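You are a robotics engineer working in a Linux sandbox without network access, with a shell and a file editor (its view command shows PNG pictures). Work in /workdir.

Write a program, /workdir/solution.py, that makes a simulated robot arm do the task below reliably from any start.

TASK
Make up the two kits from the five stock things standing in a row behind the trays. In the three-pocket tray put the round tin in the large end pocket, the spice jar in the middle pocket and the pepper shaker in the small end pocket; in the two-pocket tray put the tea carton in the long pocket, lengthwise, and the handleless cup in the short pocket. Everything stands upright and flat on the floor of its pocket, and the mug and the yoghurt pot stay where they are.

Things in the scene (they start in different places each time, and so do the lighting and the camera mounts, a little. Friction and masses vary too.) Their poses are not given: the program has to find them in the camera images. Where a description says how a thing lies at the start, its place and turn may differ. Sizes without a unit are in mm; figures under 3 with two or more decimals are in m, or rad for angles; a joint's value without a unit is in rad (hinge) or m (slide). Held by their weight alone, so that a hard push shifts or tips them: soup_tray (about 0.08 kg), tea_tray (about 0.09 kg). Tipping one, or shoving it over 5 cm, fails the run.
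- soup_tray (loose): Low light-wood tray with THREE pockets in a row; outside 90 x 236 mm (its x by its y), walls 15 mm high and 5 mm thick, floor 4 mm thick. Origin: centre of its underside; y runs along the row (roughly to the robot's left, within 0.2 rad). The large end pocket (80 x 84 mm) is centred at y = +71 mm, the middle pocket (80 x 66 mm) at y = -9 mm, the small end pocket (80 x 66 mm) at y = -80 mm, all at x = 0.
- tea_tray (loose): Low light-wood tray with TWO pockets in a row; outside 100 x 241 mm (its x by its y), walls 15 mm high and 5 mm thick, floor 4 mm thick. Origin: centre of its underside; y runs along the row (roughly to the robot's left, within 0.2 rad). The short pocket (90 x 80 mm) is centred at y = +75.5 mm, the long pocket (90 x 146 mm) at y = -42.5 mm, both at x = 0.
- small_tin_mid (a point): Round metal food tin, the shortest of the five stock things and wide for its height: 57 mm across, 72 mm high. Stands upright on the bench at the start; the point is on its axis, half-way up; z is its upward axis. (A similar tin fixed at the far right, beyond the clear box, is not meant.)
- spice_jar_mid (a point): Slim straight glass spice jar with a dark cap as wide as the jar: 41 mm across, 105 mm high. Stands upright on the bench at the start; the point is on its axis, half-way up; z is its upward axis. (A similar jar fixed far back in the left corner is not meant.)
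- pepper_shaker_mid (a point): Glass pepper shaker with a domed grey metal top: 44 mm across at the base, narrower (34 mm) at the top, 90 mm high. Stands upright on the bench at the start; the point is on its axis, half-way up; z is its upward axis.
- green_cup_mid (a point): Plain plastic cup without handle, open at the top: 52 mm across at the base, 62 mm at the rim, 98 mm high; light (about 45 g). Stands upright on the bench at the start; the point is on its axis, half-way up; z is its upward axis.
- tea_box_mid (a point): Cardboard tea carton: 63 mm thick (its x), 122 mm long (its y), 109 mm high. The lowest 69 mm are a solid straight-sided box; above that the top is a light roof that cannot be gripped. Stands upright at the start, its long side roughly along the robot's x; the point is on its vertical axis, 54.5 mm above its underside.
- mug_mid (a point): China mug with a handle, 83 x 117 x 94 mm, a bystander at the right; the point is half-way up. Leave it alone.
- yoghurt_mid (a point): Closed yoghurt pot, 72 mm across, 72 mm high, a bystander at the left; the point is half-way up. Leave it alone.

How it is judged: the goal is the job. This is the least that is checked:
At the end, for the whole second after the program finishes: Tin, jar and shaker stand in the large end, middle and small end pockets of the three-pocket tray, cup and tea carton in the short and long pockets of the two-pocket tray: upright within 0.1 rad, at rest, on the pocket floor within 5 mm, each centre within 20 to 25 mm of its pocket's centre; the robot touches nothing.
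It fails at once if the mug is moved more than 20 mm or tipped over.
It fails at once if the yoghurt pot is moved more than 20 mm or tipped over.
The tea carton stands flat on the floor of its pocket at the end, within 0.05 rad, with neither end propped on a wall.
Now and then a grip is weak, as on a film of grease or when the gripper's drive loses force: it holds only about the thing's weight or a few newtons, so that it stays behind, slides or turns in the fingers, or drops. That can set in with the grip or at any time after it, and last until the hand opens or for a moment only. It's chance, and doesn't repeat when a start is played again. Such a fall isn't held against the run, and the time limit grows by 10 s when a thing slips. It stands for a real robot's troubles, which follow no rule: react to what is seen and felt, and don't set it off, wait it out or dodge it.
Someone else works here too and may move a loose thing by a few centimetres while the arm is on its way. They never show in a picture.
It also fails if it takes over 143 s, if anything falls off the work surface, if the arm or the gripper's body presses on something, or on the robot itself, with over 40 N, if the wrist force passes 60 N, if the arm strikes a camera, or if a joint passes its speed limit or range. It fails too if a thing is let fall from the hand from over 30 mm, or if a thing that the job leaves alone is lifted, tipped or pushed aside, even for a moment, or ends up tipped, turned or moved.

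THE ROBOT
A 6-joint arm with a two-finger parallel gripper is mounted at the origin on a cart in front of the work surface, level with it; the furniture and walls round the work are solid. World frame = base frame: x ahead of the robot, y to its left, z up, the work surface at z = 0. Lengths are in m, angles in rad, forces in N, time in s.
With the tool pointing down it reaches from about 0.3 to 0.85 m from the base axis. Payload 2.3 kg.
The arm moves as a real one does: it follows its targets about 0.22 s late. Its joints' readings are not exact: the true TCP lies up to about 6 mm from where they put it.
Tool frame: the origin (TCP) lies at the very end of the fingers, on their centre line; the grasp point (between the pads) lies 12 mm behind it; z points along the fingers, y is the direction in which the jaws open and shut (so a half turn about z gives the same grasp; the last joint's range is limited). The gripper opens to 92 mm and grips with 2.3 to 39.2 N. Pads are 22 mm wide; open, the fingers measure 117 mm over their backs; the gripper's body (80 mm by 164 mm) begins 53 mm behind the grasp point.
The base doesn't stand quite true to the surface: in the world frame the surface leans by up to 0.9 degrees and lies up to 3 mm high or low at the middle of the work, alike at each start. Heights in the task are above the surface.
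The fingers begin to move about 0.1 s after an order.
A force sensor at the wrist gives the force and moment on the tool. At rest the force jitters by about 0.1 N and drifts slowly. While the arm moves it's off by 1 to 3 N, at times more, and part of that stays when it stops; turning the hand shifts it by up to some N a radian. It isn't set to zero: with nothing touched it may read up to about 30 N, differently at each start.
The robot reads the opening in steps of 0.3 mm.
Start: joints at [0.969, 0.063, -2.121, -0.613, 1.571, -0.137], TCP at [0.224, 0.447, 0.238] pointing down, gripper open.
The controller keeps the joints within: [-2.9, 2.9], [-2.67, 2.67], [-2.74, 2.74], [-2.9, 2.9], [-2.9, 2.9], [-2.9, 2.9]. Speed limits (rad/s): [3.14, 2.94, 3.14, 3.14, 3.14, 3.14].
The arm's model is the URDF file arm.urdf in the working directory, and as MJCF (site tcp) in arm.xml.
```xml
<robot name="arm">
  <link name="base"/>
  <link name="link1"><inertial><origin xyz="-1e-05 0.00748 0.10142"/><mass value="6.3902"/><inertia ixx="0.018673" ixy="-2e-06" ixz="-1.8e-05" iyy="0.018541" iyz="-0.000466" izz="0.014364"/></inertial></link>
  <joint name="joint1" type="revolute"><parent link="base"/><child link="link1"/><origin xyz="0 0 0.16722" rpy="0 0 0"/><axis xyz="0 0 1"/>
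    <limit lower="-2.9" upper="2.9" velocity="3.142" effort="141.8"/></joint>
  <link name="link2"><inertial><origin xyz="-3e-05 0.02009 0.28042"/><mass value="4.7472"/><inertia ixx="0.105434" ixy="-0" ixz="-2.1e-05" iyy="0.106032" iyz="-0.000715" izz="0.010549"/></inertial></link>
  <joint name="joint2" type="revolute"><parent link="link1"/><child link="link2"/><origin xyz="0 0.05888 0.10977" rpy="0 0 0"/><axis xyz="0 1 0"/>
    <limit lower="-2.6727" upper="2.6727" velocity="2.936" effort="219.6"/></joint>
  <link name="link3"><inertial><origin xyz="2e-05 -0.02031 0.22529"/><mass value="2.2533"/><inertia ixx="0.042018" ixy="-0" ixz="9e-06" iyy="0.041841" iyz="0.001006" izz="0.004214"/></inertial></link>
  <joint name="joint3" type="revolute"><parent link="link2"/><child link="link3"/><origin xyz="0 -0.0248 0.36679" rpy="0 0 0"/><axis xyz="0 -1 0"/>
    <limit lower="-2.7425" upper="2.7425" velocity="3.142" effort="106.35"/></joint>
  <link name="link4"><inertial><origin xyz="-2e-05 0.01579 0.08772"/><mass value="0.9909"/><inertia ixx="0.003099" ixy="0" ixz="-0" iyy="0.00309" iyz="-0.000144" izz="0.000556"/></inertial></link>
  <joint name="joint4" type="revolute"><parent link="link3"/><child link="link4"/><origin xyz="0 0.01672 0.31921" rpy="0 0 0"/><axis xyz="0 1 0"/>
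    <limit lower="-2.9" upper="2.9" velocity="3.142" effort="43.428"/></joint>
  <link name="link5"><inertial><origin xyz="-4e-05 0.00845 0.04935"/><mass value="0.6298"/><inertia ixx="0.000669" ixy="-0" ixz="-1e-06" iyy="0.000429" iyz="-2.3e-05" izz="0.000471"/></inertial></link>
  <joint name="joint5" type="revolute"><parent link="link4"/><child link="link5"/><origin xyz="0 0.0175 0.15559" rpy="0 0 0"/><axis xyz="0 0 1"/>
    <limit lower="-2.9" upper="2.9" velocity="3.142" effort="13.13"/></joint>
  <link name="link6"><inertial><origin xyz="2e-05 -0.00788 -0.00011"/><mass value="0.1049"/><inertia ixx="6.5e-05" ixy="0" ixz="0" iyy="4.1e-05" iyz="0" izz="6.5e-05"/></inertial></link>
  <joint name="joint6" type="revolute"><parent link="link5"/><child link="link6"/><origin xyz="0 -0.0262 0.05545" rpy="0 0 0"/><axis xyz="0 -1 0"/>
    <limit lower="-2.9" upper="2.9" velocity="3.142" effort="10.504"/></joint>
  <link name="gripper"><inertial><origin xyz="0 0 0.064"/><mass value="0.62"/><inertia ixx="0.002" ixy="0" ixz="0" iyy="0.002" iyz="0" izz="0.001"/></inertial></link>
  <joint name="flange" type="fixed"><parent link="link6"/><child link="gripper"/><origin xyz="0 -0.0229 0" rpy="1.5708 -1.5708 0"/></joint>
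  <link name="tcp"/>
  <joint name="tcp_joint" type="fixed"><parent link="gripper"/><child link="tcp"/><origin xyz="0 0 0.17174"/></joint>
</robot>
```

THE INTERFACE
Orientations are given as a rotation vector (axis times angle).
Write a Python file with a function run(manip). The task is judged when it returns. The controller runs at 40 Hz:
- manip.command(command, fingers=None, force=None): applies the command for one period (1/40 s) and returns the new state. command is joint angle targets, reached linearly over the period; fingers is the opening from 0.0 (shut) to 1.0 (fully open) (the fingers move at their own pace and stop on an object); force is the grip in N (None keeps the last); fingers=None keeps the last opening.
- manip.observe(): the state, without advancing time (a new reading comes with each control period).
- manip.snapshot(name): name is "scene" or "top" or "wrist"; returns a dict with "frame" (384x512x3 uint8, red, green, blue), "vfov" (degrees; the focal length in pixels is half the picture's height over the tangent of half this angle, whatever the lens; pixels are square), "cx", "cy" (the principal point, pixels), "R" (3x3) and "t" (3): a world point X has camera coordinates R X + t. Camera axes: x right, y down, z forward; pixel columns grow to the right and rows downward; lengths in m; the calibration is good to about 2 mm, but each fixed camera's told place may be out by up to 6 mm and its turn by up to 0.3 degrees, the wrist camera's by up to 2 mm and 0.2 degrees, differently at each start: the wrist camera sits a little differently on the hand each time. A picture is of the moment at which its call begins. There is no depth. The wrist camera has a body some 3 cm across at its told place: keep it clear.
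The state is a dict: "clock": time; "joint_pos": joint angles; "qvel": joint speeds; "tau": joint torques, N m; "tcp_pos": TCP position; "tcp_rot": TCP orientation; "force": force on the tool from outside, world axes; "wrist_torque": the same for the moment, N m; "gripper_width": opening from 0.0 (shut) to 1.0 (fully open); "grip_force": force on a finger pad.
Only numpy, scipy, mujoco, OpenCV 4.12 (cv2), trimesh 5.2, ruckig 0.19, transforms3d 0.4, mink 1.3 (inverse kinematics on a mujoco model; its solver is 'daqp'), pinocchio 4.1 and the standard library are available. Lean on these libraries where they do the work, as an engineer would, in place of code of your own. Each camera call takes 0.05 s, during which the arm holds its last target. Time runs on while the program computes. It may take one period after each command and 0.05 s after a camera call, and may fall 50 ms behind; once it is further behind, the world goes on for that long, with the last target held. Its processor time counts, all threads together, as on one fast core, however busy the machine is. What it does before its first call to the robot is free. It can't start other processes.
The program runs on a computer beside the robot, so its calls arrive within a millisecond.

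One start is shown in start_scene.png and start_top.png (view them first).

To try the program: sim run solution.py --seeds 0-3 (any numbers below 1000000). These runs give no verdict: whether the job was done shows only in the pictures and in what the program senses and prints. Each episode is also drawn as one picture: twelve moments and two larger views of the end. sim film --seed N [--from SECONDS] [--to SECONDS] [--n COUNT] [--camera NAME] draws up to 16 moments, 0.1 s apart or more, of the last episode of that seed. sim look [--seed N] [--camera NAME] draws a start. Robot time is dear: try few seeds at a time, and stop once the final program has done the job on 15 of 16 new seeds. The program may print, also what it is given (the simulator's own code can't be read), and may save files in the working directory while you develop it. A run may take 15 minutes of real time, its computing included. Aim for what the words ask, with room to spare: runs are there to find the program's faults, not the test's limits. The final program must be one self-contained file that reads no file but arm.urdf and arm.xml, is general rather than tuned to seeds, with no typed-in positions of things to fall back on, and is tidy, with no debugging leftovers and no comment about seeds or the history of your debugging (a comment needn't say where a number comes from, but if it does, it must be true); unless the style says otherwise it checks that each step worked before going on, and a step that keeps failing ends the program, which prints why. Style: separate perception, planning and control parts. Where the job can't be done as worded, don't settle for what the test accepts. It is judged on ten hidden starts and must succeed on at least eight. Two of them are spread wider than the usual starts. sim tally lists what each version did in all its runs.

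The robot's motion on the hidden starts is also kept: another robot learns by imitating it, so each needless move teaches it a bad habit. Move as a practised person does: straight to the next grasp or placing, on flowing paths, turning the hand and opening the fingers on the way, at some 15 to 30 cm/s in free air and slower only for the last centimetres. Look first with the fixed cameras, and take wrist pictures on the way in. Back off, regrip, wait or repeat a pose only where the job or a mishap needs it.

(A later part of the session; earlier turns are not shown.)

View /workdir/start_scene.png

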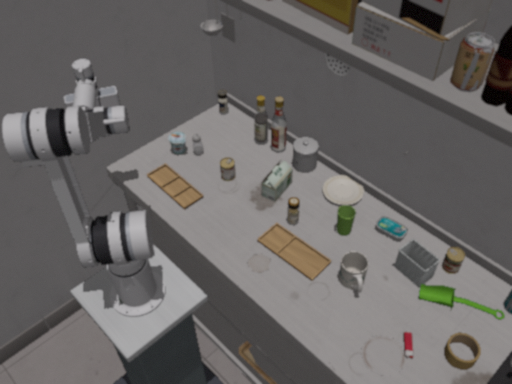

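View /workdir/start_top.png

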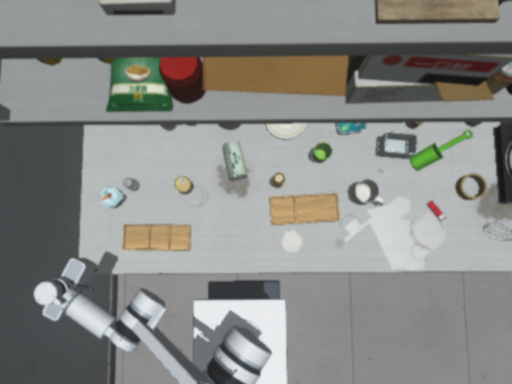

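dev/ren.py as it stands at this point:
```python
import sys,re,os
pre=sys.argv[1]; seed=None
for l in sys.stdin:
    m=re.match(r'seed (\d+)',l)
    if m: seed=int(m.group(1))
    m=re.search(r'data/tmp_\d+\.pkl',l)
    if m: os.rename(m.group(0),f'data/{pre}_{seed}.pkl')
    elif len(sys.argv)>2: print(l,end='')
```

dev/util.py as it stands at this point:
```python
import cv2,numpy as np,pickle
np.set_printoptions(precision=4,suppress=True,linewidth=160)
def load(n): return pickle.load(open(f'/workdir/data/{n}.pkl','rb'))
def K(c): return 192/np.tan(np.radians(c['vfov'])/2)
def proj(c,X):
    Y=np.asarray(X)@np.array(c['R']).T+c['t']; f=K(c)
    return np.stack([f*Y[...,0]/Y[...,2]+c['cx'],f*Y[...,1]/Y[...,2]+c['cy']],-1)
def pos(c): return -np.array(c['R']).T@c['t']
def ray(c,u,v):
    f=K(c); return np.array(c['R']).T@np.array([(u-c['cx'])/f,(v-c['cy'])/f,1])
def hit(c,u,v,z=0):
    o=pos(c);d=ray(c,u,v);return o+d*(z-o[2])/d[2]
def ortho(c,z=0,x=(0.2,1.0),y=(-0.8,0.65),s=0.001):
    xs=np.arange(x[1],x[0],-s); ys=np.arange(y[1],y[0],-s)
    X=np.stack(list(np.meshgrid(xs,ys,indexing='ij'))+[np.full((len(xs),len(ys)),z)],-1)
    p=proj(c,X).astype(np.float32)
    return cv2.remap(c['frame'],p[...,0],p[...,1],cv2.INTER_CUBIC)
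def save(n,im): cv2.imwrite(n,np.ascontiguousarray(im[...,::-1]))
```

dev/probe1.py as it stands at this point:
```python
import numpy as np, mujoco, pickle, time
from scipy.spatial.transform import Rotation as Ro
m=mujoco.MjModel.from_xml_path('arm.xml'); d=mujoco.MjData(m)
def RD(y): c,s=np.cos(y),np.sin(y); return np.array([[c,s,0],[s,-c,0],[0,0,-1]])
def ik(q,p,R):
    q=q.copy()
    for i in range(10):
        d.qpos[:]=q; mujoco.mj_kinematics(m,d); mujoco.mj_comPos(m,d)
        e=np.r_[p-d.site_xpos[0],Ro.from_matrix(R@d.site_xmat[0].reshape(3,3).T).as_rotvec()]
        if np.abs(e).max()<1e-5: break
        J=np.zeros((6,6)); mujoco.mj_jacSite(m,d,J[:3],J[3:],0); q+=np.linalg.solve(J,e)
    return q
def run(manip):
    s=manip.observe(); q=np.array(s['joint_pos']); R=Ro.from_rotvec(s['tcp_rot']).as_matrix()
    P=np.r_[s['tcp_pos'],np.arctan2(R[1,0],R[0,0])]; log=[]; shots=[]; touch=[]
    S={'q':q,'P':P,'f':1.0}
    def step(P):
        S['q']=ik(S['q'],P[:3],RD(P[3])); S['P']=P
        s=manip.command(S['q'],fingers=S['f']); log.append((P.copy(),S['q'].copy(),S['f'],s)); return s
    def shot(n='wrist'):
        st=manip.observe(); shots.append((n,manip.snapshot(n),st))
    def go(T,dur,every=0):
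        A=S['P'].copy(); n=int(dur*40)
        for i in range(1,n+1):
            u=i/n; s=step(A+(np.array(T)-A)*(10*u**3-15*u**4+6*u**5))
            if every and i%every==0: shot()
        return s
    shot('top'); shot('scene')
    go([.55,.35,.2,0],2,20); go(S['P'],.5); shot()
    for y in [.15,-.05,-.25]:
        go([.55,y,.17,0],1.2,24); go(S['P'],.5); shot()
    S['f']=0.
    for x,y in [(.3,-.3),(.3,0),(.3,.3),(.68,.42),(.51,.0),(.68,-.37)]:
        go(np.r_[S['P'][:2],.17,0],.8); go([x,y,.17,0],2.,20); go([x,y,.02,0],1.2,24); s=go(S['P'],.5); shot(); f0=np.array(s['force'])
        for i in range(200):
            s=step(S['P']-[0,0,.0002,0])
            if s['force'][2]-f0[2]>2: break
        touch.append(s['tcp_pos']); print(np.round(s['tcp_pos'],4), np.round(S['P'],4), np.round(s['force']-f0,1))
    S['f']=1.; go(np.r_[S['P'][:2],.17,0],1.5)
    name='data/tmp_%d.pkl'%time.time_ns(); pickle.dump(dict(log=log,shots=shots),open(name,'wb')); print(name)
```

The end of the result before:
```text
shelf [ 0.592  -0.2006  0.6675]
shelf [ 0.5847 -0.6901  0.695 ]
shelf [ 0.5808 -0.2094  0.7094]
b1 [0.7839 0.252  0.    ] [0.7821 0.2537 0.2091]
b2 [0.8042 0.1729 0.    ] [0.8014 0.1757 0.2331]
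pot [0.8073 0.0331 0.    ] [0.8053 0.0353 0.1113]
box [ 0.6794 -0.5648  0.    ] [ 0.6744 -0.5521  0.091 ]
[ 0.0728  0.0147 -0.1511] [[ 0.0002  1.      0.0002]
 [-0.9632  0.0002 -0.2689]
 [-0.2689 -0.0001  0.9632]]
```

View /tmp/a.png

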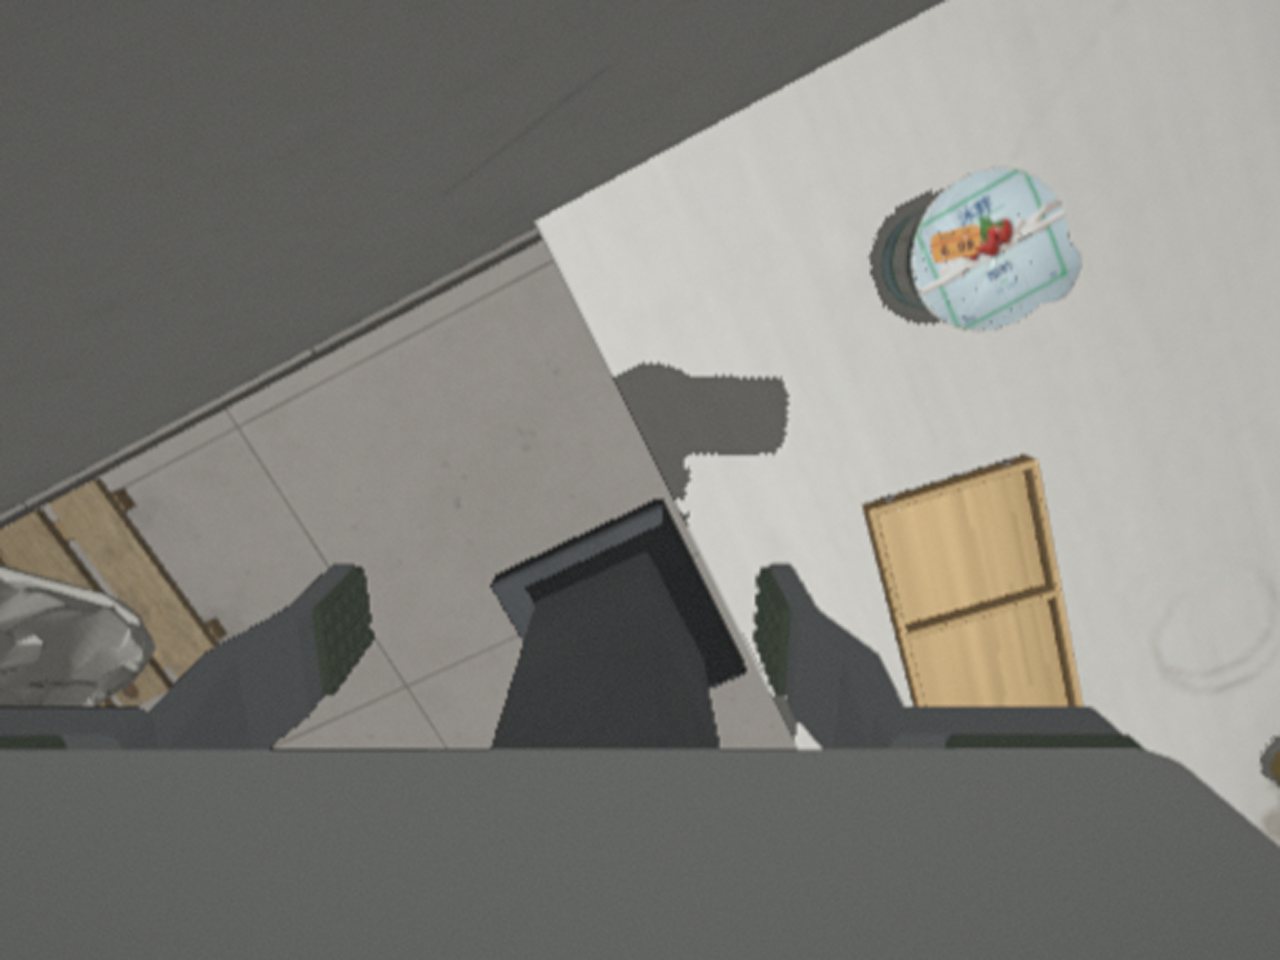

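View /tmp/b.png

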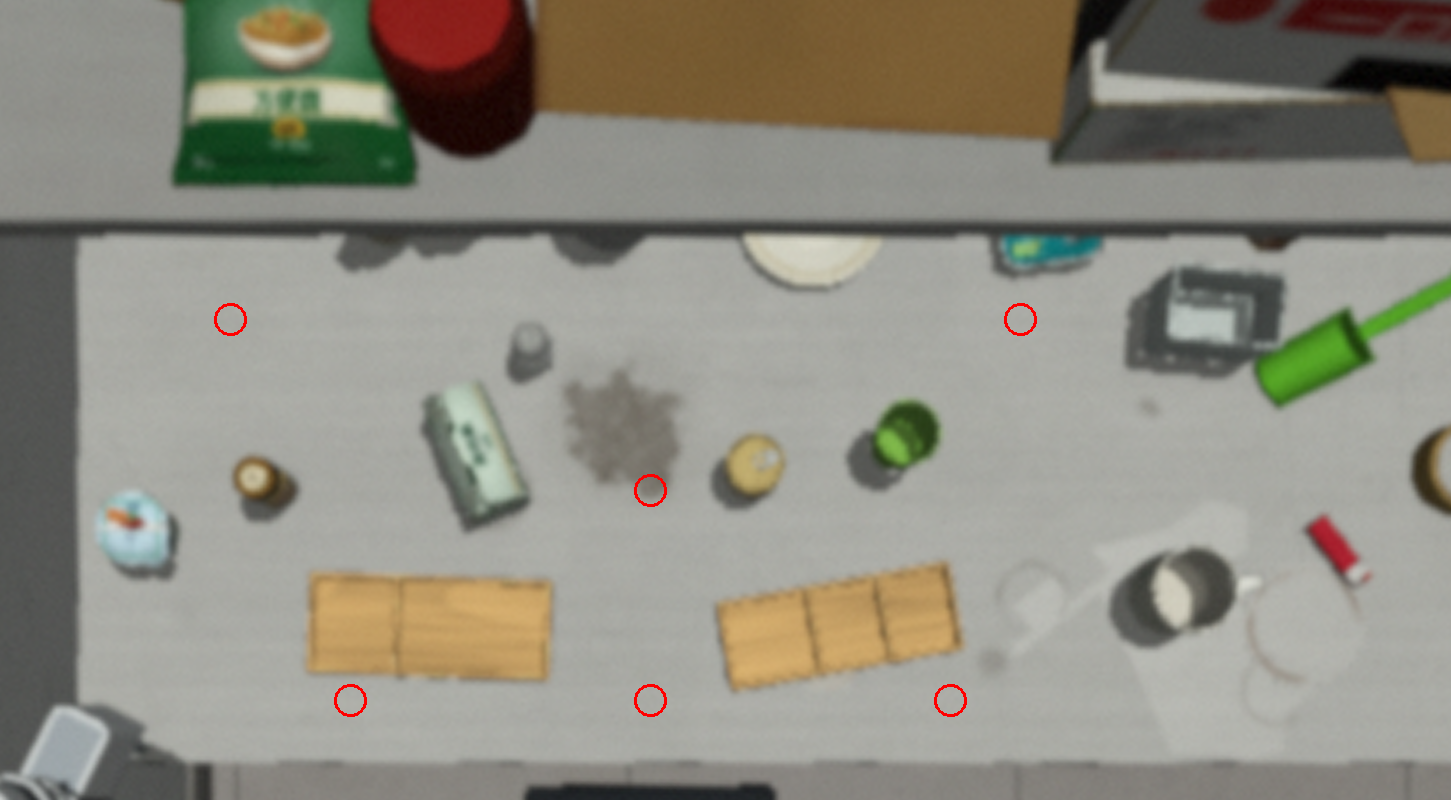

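```bash
cd /workdir; sed -i 's/(.3,0),(.3,.3),(.68,.42),(.51,.0)/(.35,0.02),(.29,.3),(.68,.42),(.46,.02)/' dev/probe1.py; time sim run dev/probe1.py --seeds 1 | python dev/ren.py p v; cd dev; python -c "
from util import *
d=load('p_1'); S=[s for s in d['shots'] if s[0]=='wrist']; print(len(S))
ims=[s[1]['frame'][:305] for s in S[:15]]
save('/tmp/a.png',np.vstack([np.hstack(ims[i*3:i*3+3]) for i in range(5)]))
import matplotlib; 
" 
```

View /tmp/a.png

```text
seed 1: ran (60.0 s, 0.05 s of it while the program computed)
  peaks (forces smoothed over 0.04 s; joint_speed as a share of its limit): {'wrist_N': 34.79, 'joint_speed': 0.91}
  printed:
    [ 0.3    -0.3    -0.0044] [ 0.3    -0.3    -0.0062  0.    ] [-3.4  4.6  9.4]
    [ 0.3499  0.02   -0.0036] [ 0.35    0.02   -0.0054  0.    ] [-3.8  0.7  8.6]
    [ 0.29   0.3   -0.005] [ 0.29    0.3    -0.0068  0.    ] [-5.4 -4.1 11.1]
    [ 0.6802  0.4199 -0.0051] [ 0.68   0.42  -0.007  0.   ] [-3.6 -1.9  5.7]
    [ 0.46   0.02  -0.004] [ 0.46    0.02   -0.0058  0.    ] [-6.8  0.6 11.5]
    [ 0.68   -0.3701 -0.0042] [ 0.68  -0.37  -0.006  0.   ] [-4.6  3.4  5.8]
seed 1 drawn, picture: /workdir/pics/film_27_1.png
1 run
56

real	0m30.727s
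user	0m0.039s
sys	0m0.007s
Traceback (most recent call last):
  File "<string>", line 6, in <module>
    import matplotlib;
    ^^^^^^^^^^^^^^^^^
ModuleNotFoundError: No module named 'matplotlib'
```

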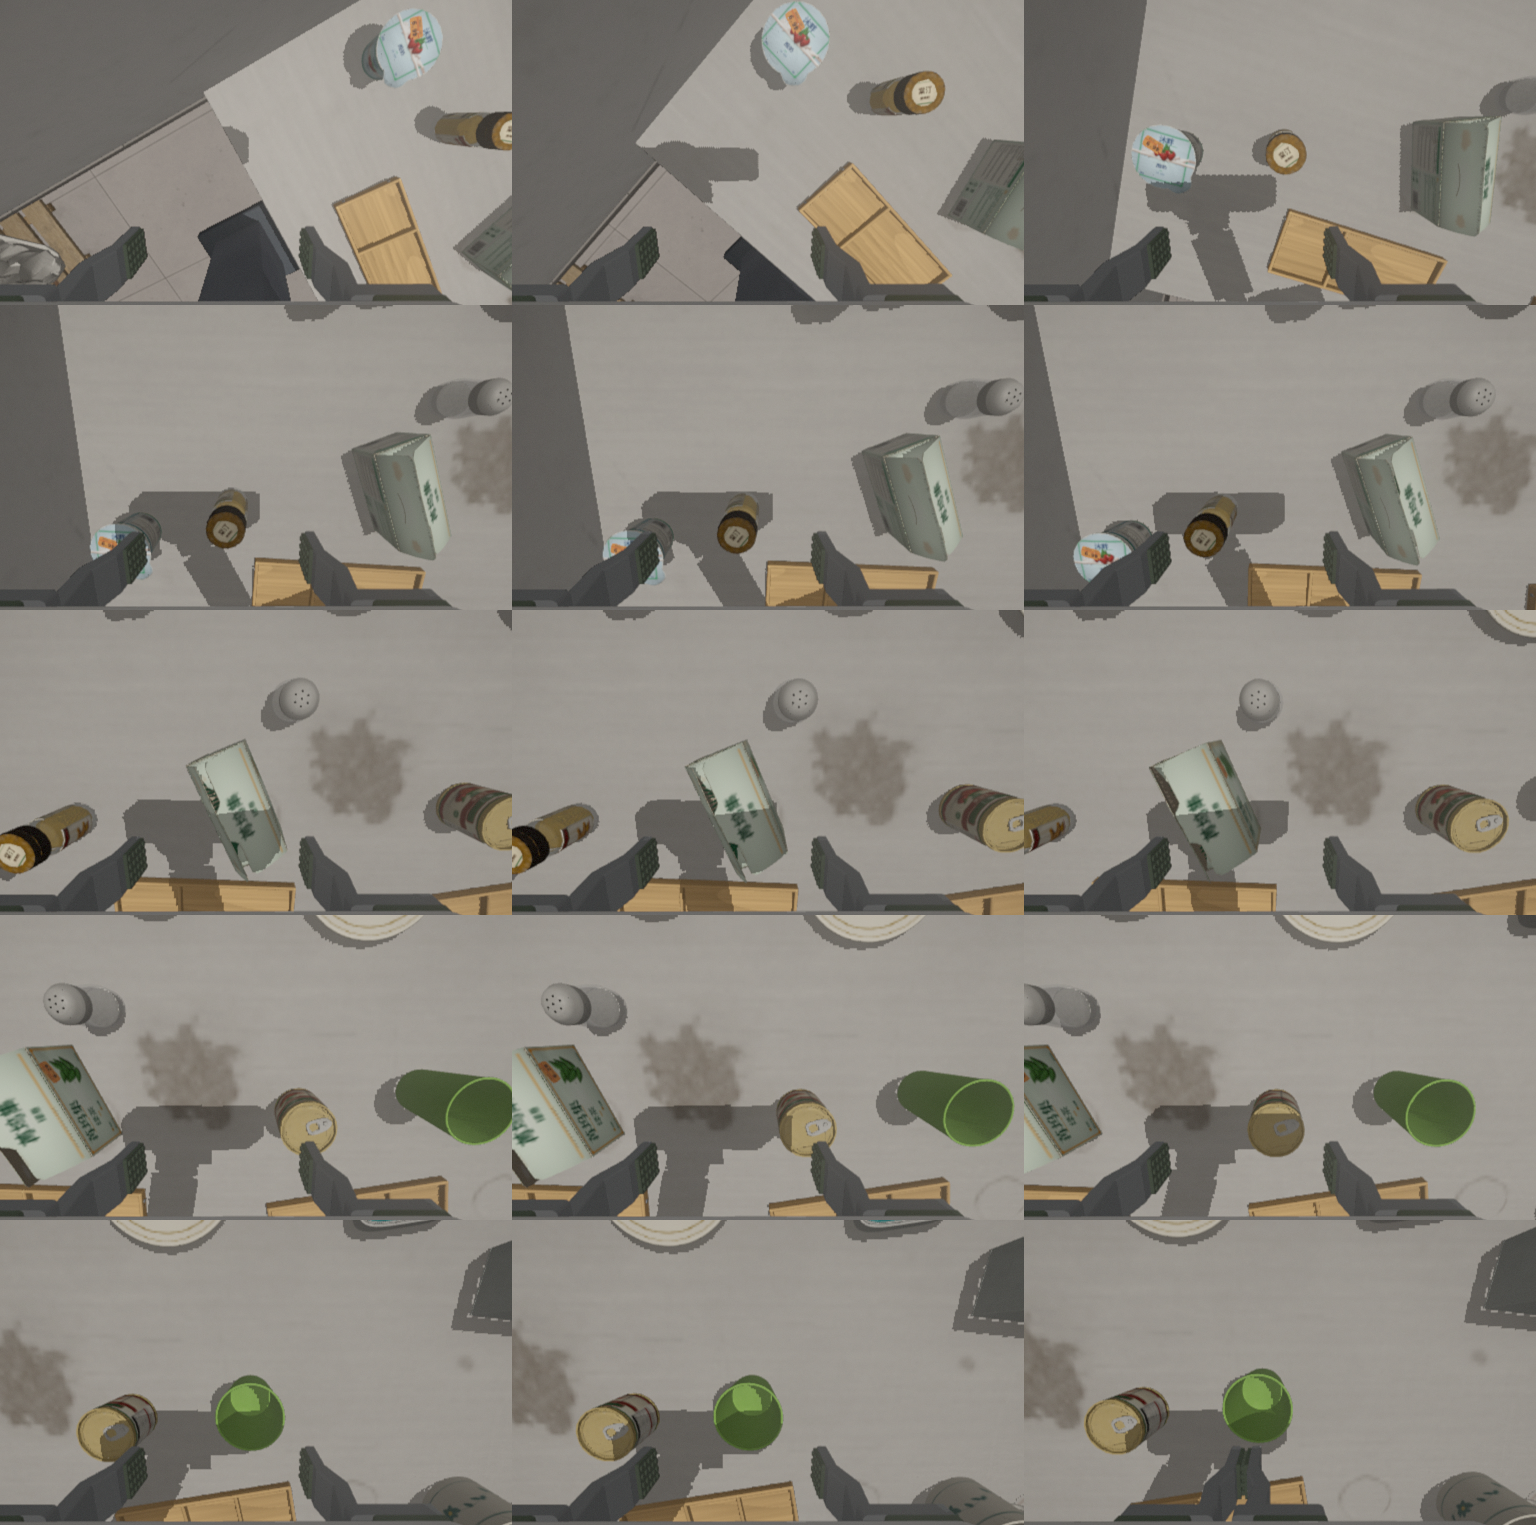

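```bash
cd /workdir/dev; python -c "
from util import *
d=load('p_1'); L=d['log']
t=np.array([l[3]['clock'] for l in L]); P=np.array([l[0] for l in L]); X=np.array([l[3]['tcp_pos'] for l in L]); F=np.array([l[3]['force'] for l in L]); W=np.array([l[3]['gripper_width'] for l in L]); f=np.array([l[2] for l in L]); G=np.array([l[3]['grip_force'] for l in L])
for i in range(0,110,3): print(round(t[i],3),P[i,:3],X[i],F[i]-F[0])
i0=np.argmax(f==0); print([(round(t[i]-t[i0],3),round(W[i],3),round(G[i],1)) for i in range(i0,i0+50,2)])
i0=len(f)-np.argmax(f[::-1]==0); print([(round(t[i]-t[i0],3),round(W[i],3)) for i in range(i0,i0+50,2)])
i0=np.argmax(X[:,2]<-0.003)
for i in range(i0-75,i0+25,2): print(round(t[i],3),P[i,:3],X[i],F[i]-F[0])
Q=np.array([l[1] for l in L]); J=np.array([l[3]['joint_pos'] for l in L]); print(np.abs(np.diff(Q,axis=0)).max(0)*40, np.argmax(np.abs(np.diff(Q,axis=0)),0), Q.min(0),Q.max(0))
S=[s for s in d['shots'] if s[0]=='wrist']
def crop(k,u,v,r=80): return cv2.resize(cv2.getRectSubPix(S[k][1]['frame'],(2*r,2*r),(u,v)),(500,500),interpolation=cv2.INTER_CUBIC)
ims=[crop(2,430,170),crop(3,400,185),crop(6,235,190),crop(9,70,190),crop(4,440,90,50),crop(9,80,90,50),crop(7,50,225,60),crop(8,440,210,60),crop(10,435,190,70)]
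save('/tmp/a.png',np.clip(1.3*np.vstack([np.hstack(ims[i*3:i*3+3]) for i in range(3)]),0,255).astype(np.uint8))
" 
```

View /tmp/a.png

View /workdir/pics/film_27_1.png

```text
0.125 [0.224  0.4468 0.2383] [0.224  0.4468 0.2383] [0. 0. 0.]
0.2 [0.2244 0.4467 0.2382] [0.224  0.4468 0.2383] [-0.0888 -0.211  -0.0749]
0.275 [0.2259 0.4462 0.238 ] [0.224  0.4468 0.2383] [-0.0942 -0.2174 -0.1232]
0.35 [0.2292 0.4452 0.2377] [0.2241 0.4468 0.2383] [-0.1807 -0.0305  0.2053]
0.425 [0.2348 0.4436 0.237 ] [0.225  0.4465 0.2384] [-0.3528  0.3     0.3721]
0.5 [0.2429 0.4412 0.2361] [0.2274 0.4457 0.2384] [-0.3679  0.7151  0.5604]
0.575 [0.2536 0.438  0.2348] [0.2317 0.4445 0.238 ] [0.3443 0.801  0.9501]
0.7 [0.2669 0.4341 0.2332] [0.2436 0.4411 0.2363] [ 0.1797 -0.2821 -1.1798]
0.775 [0.2827 0.4294 0.2314] [0.2514 0.4388 0.235 ] [-0.1917  0.7306 -1.4044]
0.85 [0.3007 0.424  0.2293] [0.2607 0.436  0.2339] [-1.1256 -0.4034 -0.3016]
0.925 [0.3205 0.4181 0.2269] [0.2731 0.4325 0.2327] [-1.4556  0.2943 -1.0232]
1.0 [0.3418 0.4118 0.2244] [0.2883 0.4281 0.231 ] [-0.545  -0.539   1.3355]
1.075 [0.3642 0.4052 0.2218] [0.3059 0.4231 0.229 ] [-1.6961  0.8548  0.663 ]
1.15 [0.387  0.3984 0.2191] [0.3254 0.4174 0.2266] [-1.9755 -0.8476 -1.9303]
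1.275 [0.4098 0.3916 0.2165] [0.3593 0.4075 0.2224] [0.7025 0.9904 0.9339]
1.35 [0.4322 0.385  0.2138] [0.3766 0.4021 0.22  ] [-0.6171  0.0632  0.5527]
1.425 [0.4535 0.3787 0.2113] [0.3947 0.3966 0.218 ] [ 1.8111  1.0162 -0.8991]
1.5 [0.4733 0.3728 0.209 ] [0.4148 0.3909 0.2163] [-0.5858 -0.0213 -0.3938]
1.575 [0.4913 0.3674 0.2069] [0.4358 0.3851 0.2143] [-0.7453  1.3345 -1.2718]
1.65 [0.5071 0.3627 0.205 ] [0.456  0.3791 0.2117] [-1.2366  1.7904 -0.5794]
1.775 [0.5204 0.3588 0.2035] [0.4866 0.3697 0.2076] [-1.161   0.4085 -0.1894]
1.85 [0.5311 0.3556 0.2022] [0.5012 0.3652 0.2057] [0.5885 0.4919 2.2701]
1.925 [0.5392 0.3532 0.2013] [0.5124 0.3615 0.2041] [0.5557 0.0461 0.5092]
2.0 [0.5448 0.3516 0.2006] [0.5225 0.3582 0.203 ] [-0.3285  0.1712 -0.3259]
2.075 [0.5481 0.3506 0.2002] [0.5314 0.3556 0.2021] [ 0.4069  0.0751 -0.2186]
2.15 [0.5496 0.3501 0.2   ] [0.5384 0.3536 0.2014] [-0.1729  1.1062 -0.4425]
2.225 [0.55 0.35 0.2 ] [0.5433 0.3521 0.2008] [ 1.0399  0.6528 -0.0479]
2.35 [0.55 0.35 0.2 ] [0.5474 0.3508 0.2003] [-0.3037  0.2957  0.0153]
2.425 [0.55 0.35 0.2 ] [0.5484 0.3505 0.2003] [-0.488   0.154  -0.0722]
2.5 [0.55 0.35 0.2 ] [0.549  0.3504 0.2004] [-0.6139  0.3831 -0.1329]
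2.575 [0.55 0.35 0.2 ] [0.5493 0.3503 0.2004] [-0.6701  0.44   -0.1725]
2.65 [0.55 0.35 0.2 ] [0.5495 0.3502 0.2004] [-0.6942  0.3902  0.0324]
2.725 [0.55 0.35 0.2 ] [0.5497 0.3502 0.2003] [-0.7387  0.0811 -0.2795]
2.8 [0.55 0.35 0.2 ] [0.5498 0.3501 0.2001] [-0.8157  0.3431 -0.1638]
2.925 [0.55   0.3496 0.1999] [0.5499 0.3501 0.2001] [-0.9389  0.341  -0.1767]
3.0 [0.55   0.3468 0.1995] [0.5499 0.35   0.2   ] [-1.1338  0.3029 -0.1646]
3.075 [0.55   0.3402 0.1985] [0.5502 0.3496 0.2   ] [-0.9228  0.3692 -0.0139]
[(np.float64(0.0), np.float64(1.001), np.float64(0.0)), (np.float64(0.05), np.float64(1.001), np.float64(0.0)), (np.float64(0.1), np.float64(0.99), np.float64(0.0)), (np.float64(0.15), np.float64(0.942), np.float64(0.0)), (np.float64(0.2), np.float64(0.88), np.float64(0.0)), (np.float64(0.25), np.float64(0.81), np.float64(0.0)), (np.float64(0.3), np.float64(0.742), np.float64(0.0)), (np.float64(0.35), np.float64(0.669), np.float64(0.0)), (np.float64(0.4), np.float64(0.598), np.float64(0.0)), (np.float64(0.45), np.float64(0.527), np.float64(0.0)), (np.float64(0.5), np.float64(0.457), np.float64(0.0)), (np.float64(0.55), np.float64(0.384), np.float64(0.0)), (np.float64(0.6), np.float64(0.313), np.float64(0.0)), (np.float64(0.65), np.float64(0.243), np.float64(0.0)), (np.float64(0.7), np.float64(0.169), np.float64(0.0)), (np.float64(0.75), np.float64(0.099), np.float64(0.0)), (np.float64(0.8), np.float64(0.037), np.float64(0.0)), (np.float64(0.85), np.float64(0.014), np.float64(0.0)), (np.float64(0.9), np.float64(0.006), np.float64(0.0)), (np.float64(0.95), np.float64(0.006), np.float64(0.0)), (np.float64(1.0), np.float64(0.006), np.float64(0.0)), (np.float64(1.05), np.float64(0.006), np.float64(0.0)), (np.float64(1.1), np.float64(0.006), np.float64(0.0)), (np.float64(1.15), np.float64(0.006), np.float64(0.0)), (np.float64(1.2), np.float64(0.006), np.float64(0.0))]
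[(np.float64(0.0), np.float64(0.006)), (np.float64(0.05), np.float64(0.006)), (np.float64(0.1), np.float64(0.014)), (np.float64(0.15), np.float64(0.062)), (np.float64(0.2), np.float64(0.124)), (np.float64(0.25), np.float64(0.195)), (np.float64(0.3), np.float64(0.265)), (np.float64(0.35), np.float64(0.336)), (np.float64(0.4), np.float64(0.406)), (np.float64(0.45), np.float64(0.477)), (np.float64(0.5), np.float64(0.55)), (np.float64(0.55), np.float64(0.621)), (np.float64(0.6), np.float64(0.691)), (np.float64(0.65), np.float64(0.764)), (np.float64(0.7), np.float64(0.835)), (np.float64(0.75), np.float64(0.905)), (np.float64(0.8), np.float64(0.965)), (np.float64(0.85), np.float64(0.987)), (np.float64(0.9), np.float64(0.996)), (np.float64(0.95), np.float64(0.999)), (np.float64(1.0), np.float64(0.999)), (np.float64(1.05), np.float64(0.999)), (np.float64(1.1), np.float64(0.999)), (np.float64(1.15), np.float64(1.001)), (np.float64(1.2), np.float64(1.001))]
14.475 [ 0.3    -0.3     0.0102] [ 0.3    -0.3     0.0119] [-0.8365  0.3759 -0.1805]
14.525 [ 0.3    -0.3     0.0098] [ 0.3    -0.3     0.0115] [-0.8453  0.2912 -0.1003]
14.575 [ 0.3    -0.3     0.0094] [ 0.3    -0.3     0.0111] [-0.6161  0.4257 -0.0525]
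14.625 [ 0.3   -0.3    0.009] [ 0.3    -0.3     0.0107] [-0.3454  0.3918  0.0148]
14.675 [ 0.3    -0.3     0.0086] [ 0.3    -0.3     0.0103] [-0.2426  0.2751 -0.026 ]
14.725 [ 0.3    -0.3     0.0082] [ 0.3    -0.3     0.0099] [-0.4184  0.1196  0.2095]
14.775 [ 0.3    -0.3     0.0078] [ 0.3    -0.3     0.0095] [-0.211   0.0941 -0.0676]
14.825 [ 0.3    -0.3     0.0074] [ 0.3    -0.3     0.0091] [-0.2727 -0.0622  0.2797]
14.875 [ 0.3   -0.3    0.007] [ 0.3    -0.3     0.0087] [-0.3285  0.1538  0.258 ]
14.925 [ 0.3    -0.3     0.0066] [ 0.3    -0.3     0.0083] [-0.6885  0.1548  0.1993]
14.975 [ 0.3    -0.3     0.0062] [ 0.3    -0.3     0.0079] [-0.4743  0.0368  0.3014]
15.025 [ 0.3    -0.3     0.0058] [ 0.3    -0.3     0.0075] [-0.4132 -0.4588  0.134 ]
15.075 [ 0.3    -0.3     0.0054] [ 0.3    -0.3     0.0071] [-0.3272 -0.094   0.222 ]
15.125 [ 0.3   -0.3    0.005] [ 0.3    -0.3     0.0067] [-0.6873 -0.4374  0.4119]
15.175 [ 0.3    -0.3     0.0046] [ 0.3    -0.3     0.0063] [-0.5504 -0.3218  0.1248]
15.225 [ 0.3    -0.3     0.0042] [ 0.3    -0.3     0.0059] [-0.5151 -0.164  -0.137 ]
15.275 [ 0.3    -0.3     0.0038] [ 0.3    -0.3     0.0055] [-0.6711  0.213  -0.2778]
15.325 [ 0.3    -0.3     0.0034] [ 0.3    -0.3     0.0051] [-0.382  -0.1249 -0.3218]
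15.375 [ 0.3   -0.3    0.003] [ 0.3    -0.3     0.0047] [-0.1116 -0.4451 -0.0407]
15.425 [ 0.3    -0.3     0.0026] [ 0.3    -0.3     0.0043] [-0.2595 -0.3173  0.3831]
15.475 [ 0.3    -0.3     0.0022] [ 0.3    -0.3     0.0039] [-0.3265 -0.3802  0.251 ]
15.525 [ 0.3    -0.3     0.0018] [ 0.3    -0.3     0.0035] [-0.5198  0.0063  0.0569]
15.575 [ 0.3    -0.3     0.0014] [ 0.3    -0.3     0.0031] [-0.6143 -0.1721 -0.1129]
15.625 [ 0.3   -0.3    0.001] [ 0.3    -0.3     0.0027] [-0.7439 -0.2101 -0.2363]
15.675 [ 0.3    -0.3     0.0006] [ 0.3    -0.3     0.0023] [-0.7258 -0.071  -0.061 ]
15.725 [ 0.3    -0.3     0.0002] [ 0.3    -0.3     0.0019] [-0.6728 -0.102  -0.1743]
15.775 [ 0.3    -0.3    -0.0002] [ 0.3    -0.3     0.0015] [-0.5848  0.1571 -0.4925]
15.825 [ 0.3    -0.3    -0.0006] [ 0.3    -0.3     0.0011] [-0.6941  0.2433 -0.3203]
15.875 [ 0.3   -0.3   -0.001] [ 0.3    -0.3     0.0007] [-0.9062 -0.151  -0.0765]
15.925 [ 0.3    -0.3    -0.0014] [ 0.3    -0.3     0.0003] [-0.8079  0.2554 -0.1195]
15.975 [ 0.3    -0.3    -0.0018] [ 0.3    -0.3    -0.0001] [-0.8359 -0.1668  0.0827]
16.025 [ 0.3    -0.3    -0.0022] [ 0.3    -0.3    -0.0005] [-1.0527 -0.0454  0.2763]
16.075 [ 0.3    -0.3    -0.0026] [ 0.3    -0.3    -0.0009] [-0.9872 -0.4074 -0.0043]
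16.125 [ 0.3   -0.3   -0.003] [ 0.3    -0.3    -0.0013] [-0.8286 -0.3742  0.0709]
16.175 [ 0.3    -0.3    -0.0034] [ 0.3    -0.3    -0.0017] [-0.9384 -0.0203  0.2885]
16.225 [ 0.3    -0.3    -0.0038] [ 0.3    -0.3    -0.0021] [-0.9356 -0.059   0.2904]
16.275 [ 0.3    -0.3    -0.0042] [ 0.3    -0.3    -0.0025] [-0.6065  0.2646  0.1781]
16.325 [ 0.3    -0.3    -0.0046] [ 0.3    -0.3    -0.0029] [-0.452   0.2091  0.2482]
16.375 [ 0.3   -0.3   -0.005] [ 0.3    -0.3    -0.0033] [-0.6208 -0.2654  0.4007]
16.425 [ 0.3    -0.3    -0.0054] [ 0.3    -0.3    -0.0037] [-0.4187 -0.4     0.2375]
16.475 [ 0.3    -0.3    -0.0058] [ 0.3    -0.3    -0.0041] [-0.7913 -0.1029 -0.059 ]
16.525 [ 0.3    -0.3    -0.0062] [ 0.3    -0.3    -0.0044] [-4.1351  4.3436  9.7753]
16.575 [ 0.3    -0.3    -0.0058] [ 0.3    -0.3001 -0.0044] [-12.0366  15.3237  25.2826]
16.625 [ 0.3    -0.3    -0.0034] [ 0.3    -0.3001 -0.0045] [-12.3888  15.5925  28.4137]
16.675 [ 0.3    -0.3     0.0024] [ 0.3    -0.3001 -0.0045] [-11.925   14.8024  28.3421]
16.725 [ 0.3   -0.3    0.012] [ 0.3    -0.3001 -0.0044] [-5.5884  6.9554 11.3564]
16.775 [ 0.3    -0.3     0.0255] [ 0.2998 -0.2997 -0.0041] [-0.3127  0.0496 -0.6029]
16.825 [ 0.3    -0.3     0.0423] [ 0.2995 -0.2994 -0.002 ] [-0.592   0.4512 -1.4752]
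16.875 [ 0.3    -0.3     0.0615] [ 0.2992 -0.299   0.003 ] [-0.6693  0.1297 -1.536 ]
16.925 [ 0.3    -0.3     0.0819] [ 0.299  -0.2986  0.0113] [ 0.6167  0.0492 -0.3561]
[0.8157 3.0921 1.3333 3.3339 0.     0.8157] [ 690  936 1313  937  683  690] [-0.9471 -0.2232 -2.7772 -2.125   1.5708 -0.9471] [ 0.969   1.1793 -1.0373 -0.3661  1.5708  0.6379]
```

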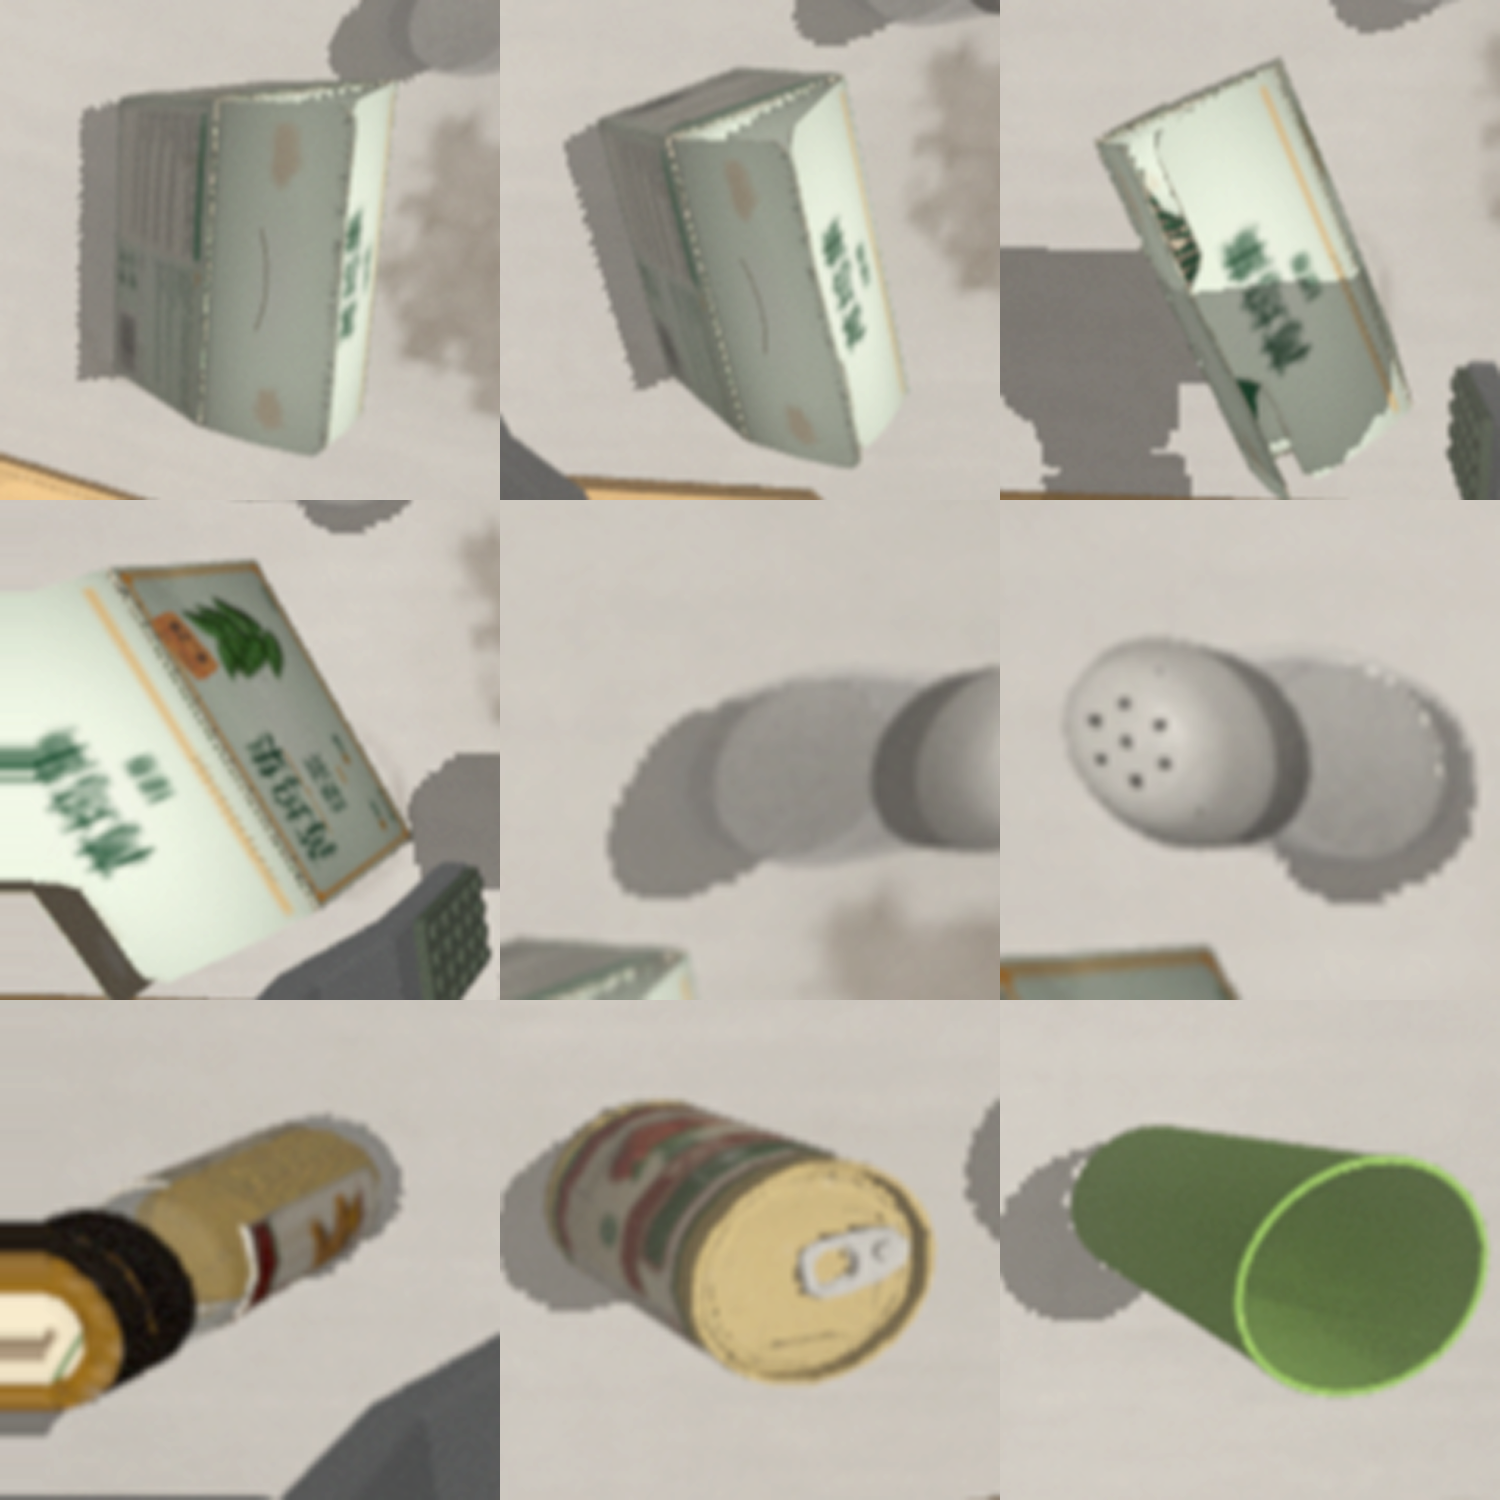

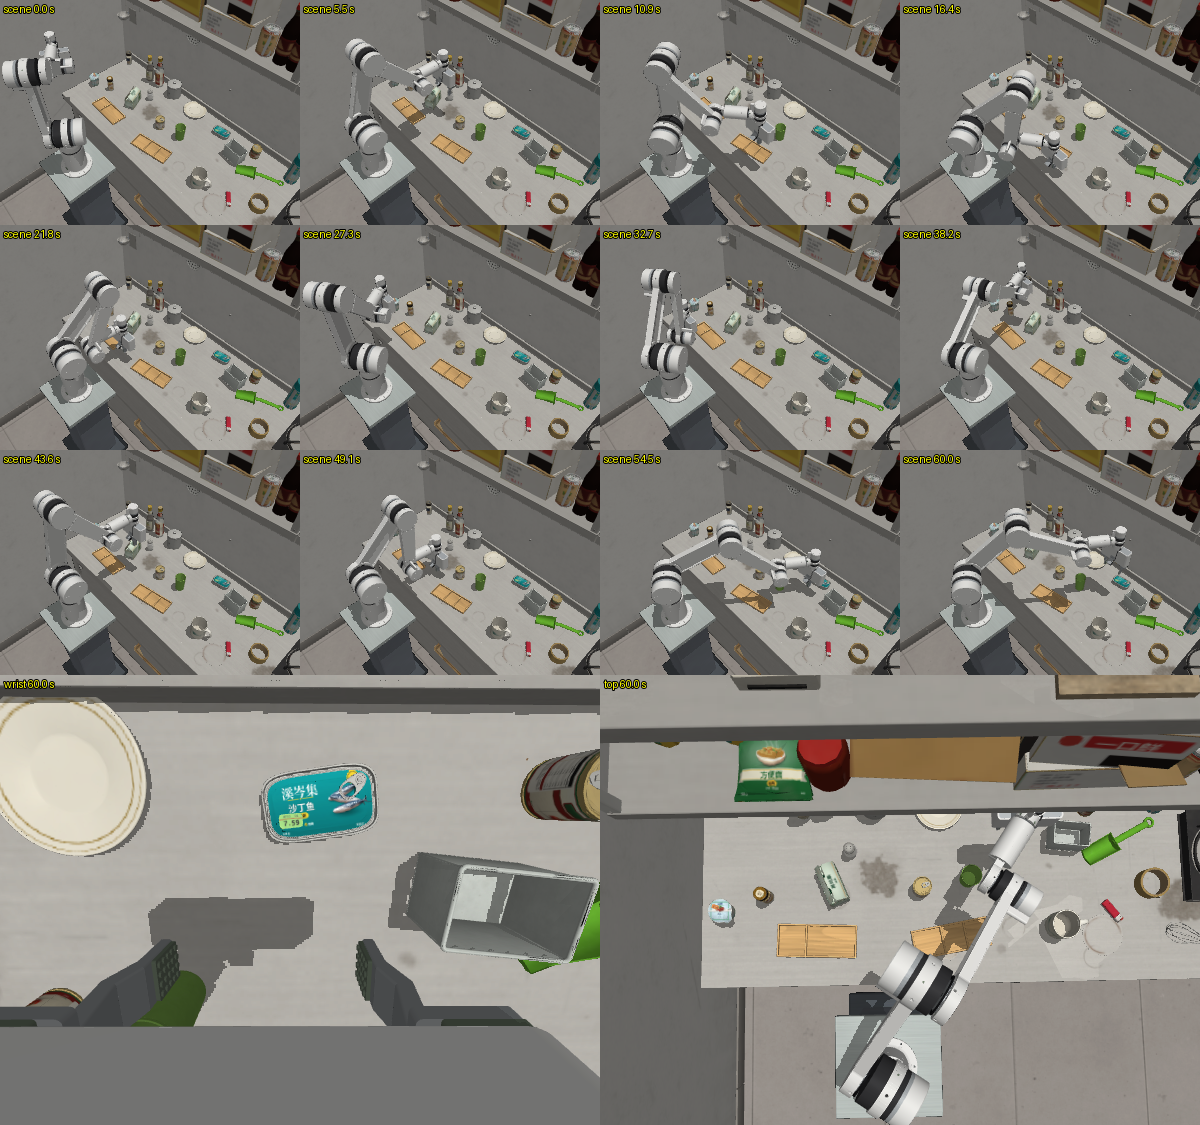

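```bash
cd /workdir/dev; cat > tri.py <<'E'
from util import *
d=load('p_1'); S=[s for s in d['shots'] if s[0]=='wrist']
C=[(2,430,170,80),(3,400,185,80),(6,235,190,80),(9,70,190,80),(4,440,90,50),(9,80,90,50),(7,50,225,60),(8,440,210,60),(10,435,190,70)]
def px(c,x,y):
    k,u,v,r=C[c]; s=2*r/500; return k,u+(x-249.5)*s,v+(y-249.5)*s
def tri(obs,raw=False):
    A=np.zeros((3,3));b=np.zeros(3); O=[o if raw else px(*o) for o in obs]
    for k,u,v in O:
        c=S[k][1]; r=ray(c,u,v); r/=np.linalg.norm(r); M=np.eye(3)-np.outer(r,r); A+=M;b+=M@pos(c)
    X=np.linalg.solve(A,b); return X,[np.round(proj(S[k][1],X)-[u,v],1) for k,u,v in O]
P=dict(ridge_near=[(0,325,452),(1,358,465),(2,285,498)],ridge_far=[(0,355,115),(1,292,148)],tbf=[(0,217,100),(1,168,140),(2,98,142)],tff=[(0,395,80),(1,343,77),(2,280,60),(3,115,68)],bbf=[(0,120,98),(1,100,122)],bff=[(1,240,68),(3,255,62)],tfn=[(3,322,403),(1,408,392),(2,410,405)],tbn=[(0,202,425),(1,245,437)],flap=[(2,305,475),(3,140,480)])
X={}
for k,v in P.items(): X[k],e=tri(v); print(k,X[k],e)
c=(X['tbf']+X['tff']+X['tfn']+X['tbn'])/4; u=(X['tff']-X['tfn']+X['tbf']-X['tbn']); u[2]=0; u/=np.linalg.norm(u); w=np.array([u[1],-u[0],0])
for k in X: print(k,np.round(1000*np.array([(X[k]-c)@w,(X[k]-c)@u,X[k][2]])))
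print('shaker',tri([(4,507.5,92),(6,301.5,88),(9,55,88.5)],True))
ims=[]
for k in range(15,56):
    ims.append(cv2.resize(S[k][1]['frame'][:300],None,fx=.5,fy=.5)); cv2.putText(ims[-1],str(k),(5,20),0,.7,(255,0,0),2)
ims.append(ims[0]*0)
save('/tmp/a.png',np.vstack([np.hstack(ims[i*6:i*6+6]) for i in range(7)]))
E
python tri.py
```

View /tmp/a.png

```text
ridge_near [0.4885 0.1514 0.1056] [array([-0.6, -0.9]), array([0.4, 0. ]), array([0.2, 0.9])]
ridge_far [0.588  0.1873 0.0994] [array([-0.2, -0.2]), array([0.3, 0.1])]
tbf [0.5858 0.2082 0.0641] [array([-0.2, -0.2]), array([ 0.2, -0.1]), array([0. , 0.2])]
tff [0.6085 0.1533 0.0638] [array([ 0.1, -0.5]), array([ 0.5, -1. ]), array([-0.5,  1.8]), array([ 0.5, -0.2])]
bbf [ 0.5851  0.207  -0.0039] [array([0.2, 0.1]), array([-0.2, -0.1])]
bff [ 0.6074  0.1539 -0.0015] [array([-0.1,  0.4]), array([-0.1, -0.5])]
tfn [0.4988 0.11   0.0648] [array([-0.6,  1.8]), array([-0.8, -1.7]), array([0.8, 0.1])]
tbn [0.4767 0.1634 0.0641] [array([-0.7, -0.6]), array([0.8, 0.5])]
flap [0.492  0.1458 0.0975] [array([0. , 0.2]), array([ 0. , -0.2])]
ridge_near [-13. -53. 106.]
ridge_far [-9. 53. 99.]
tbf [-30.  59.  64.]
tff [30. 59. 64.]
bbf [-29.  58.  -4.]
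bff [29. 58. -2.]
tfn [ 29. -59.  65.]
tbn [-29. -59.  64.]
flap [ -7. -52.  97.]
shaker (array([0.6435, 0.1048, 0.0891]), [array([-1.8, -0.2]), array([2.2, 0.2]), array([-1.5, -0. ])])
```

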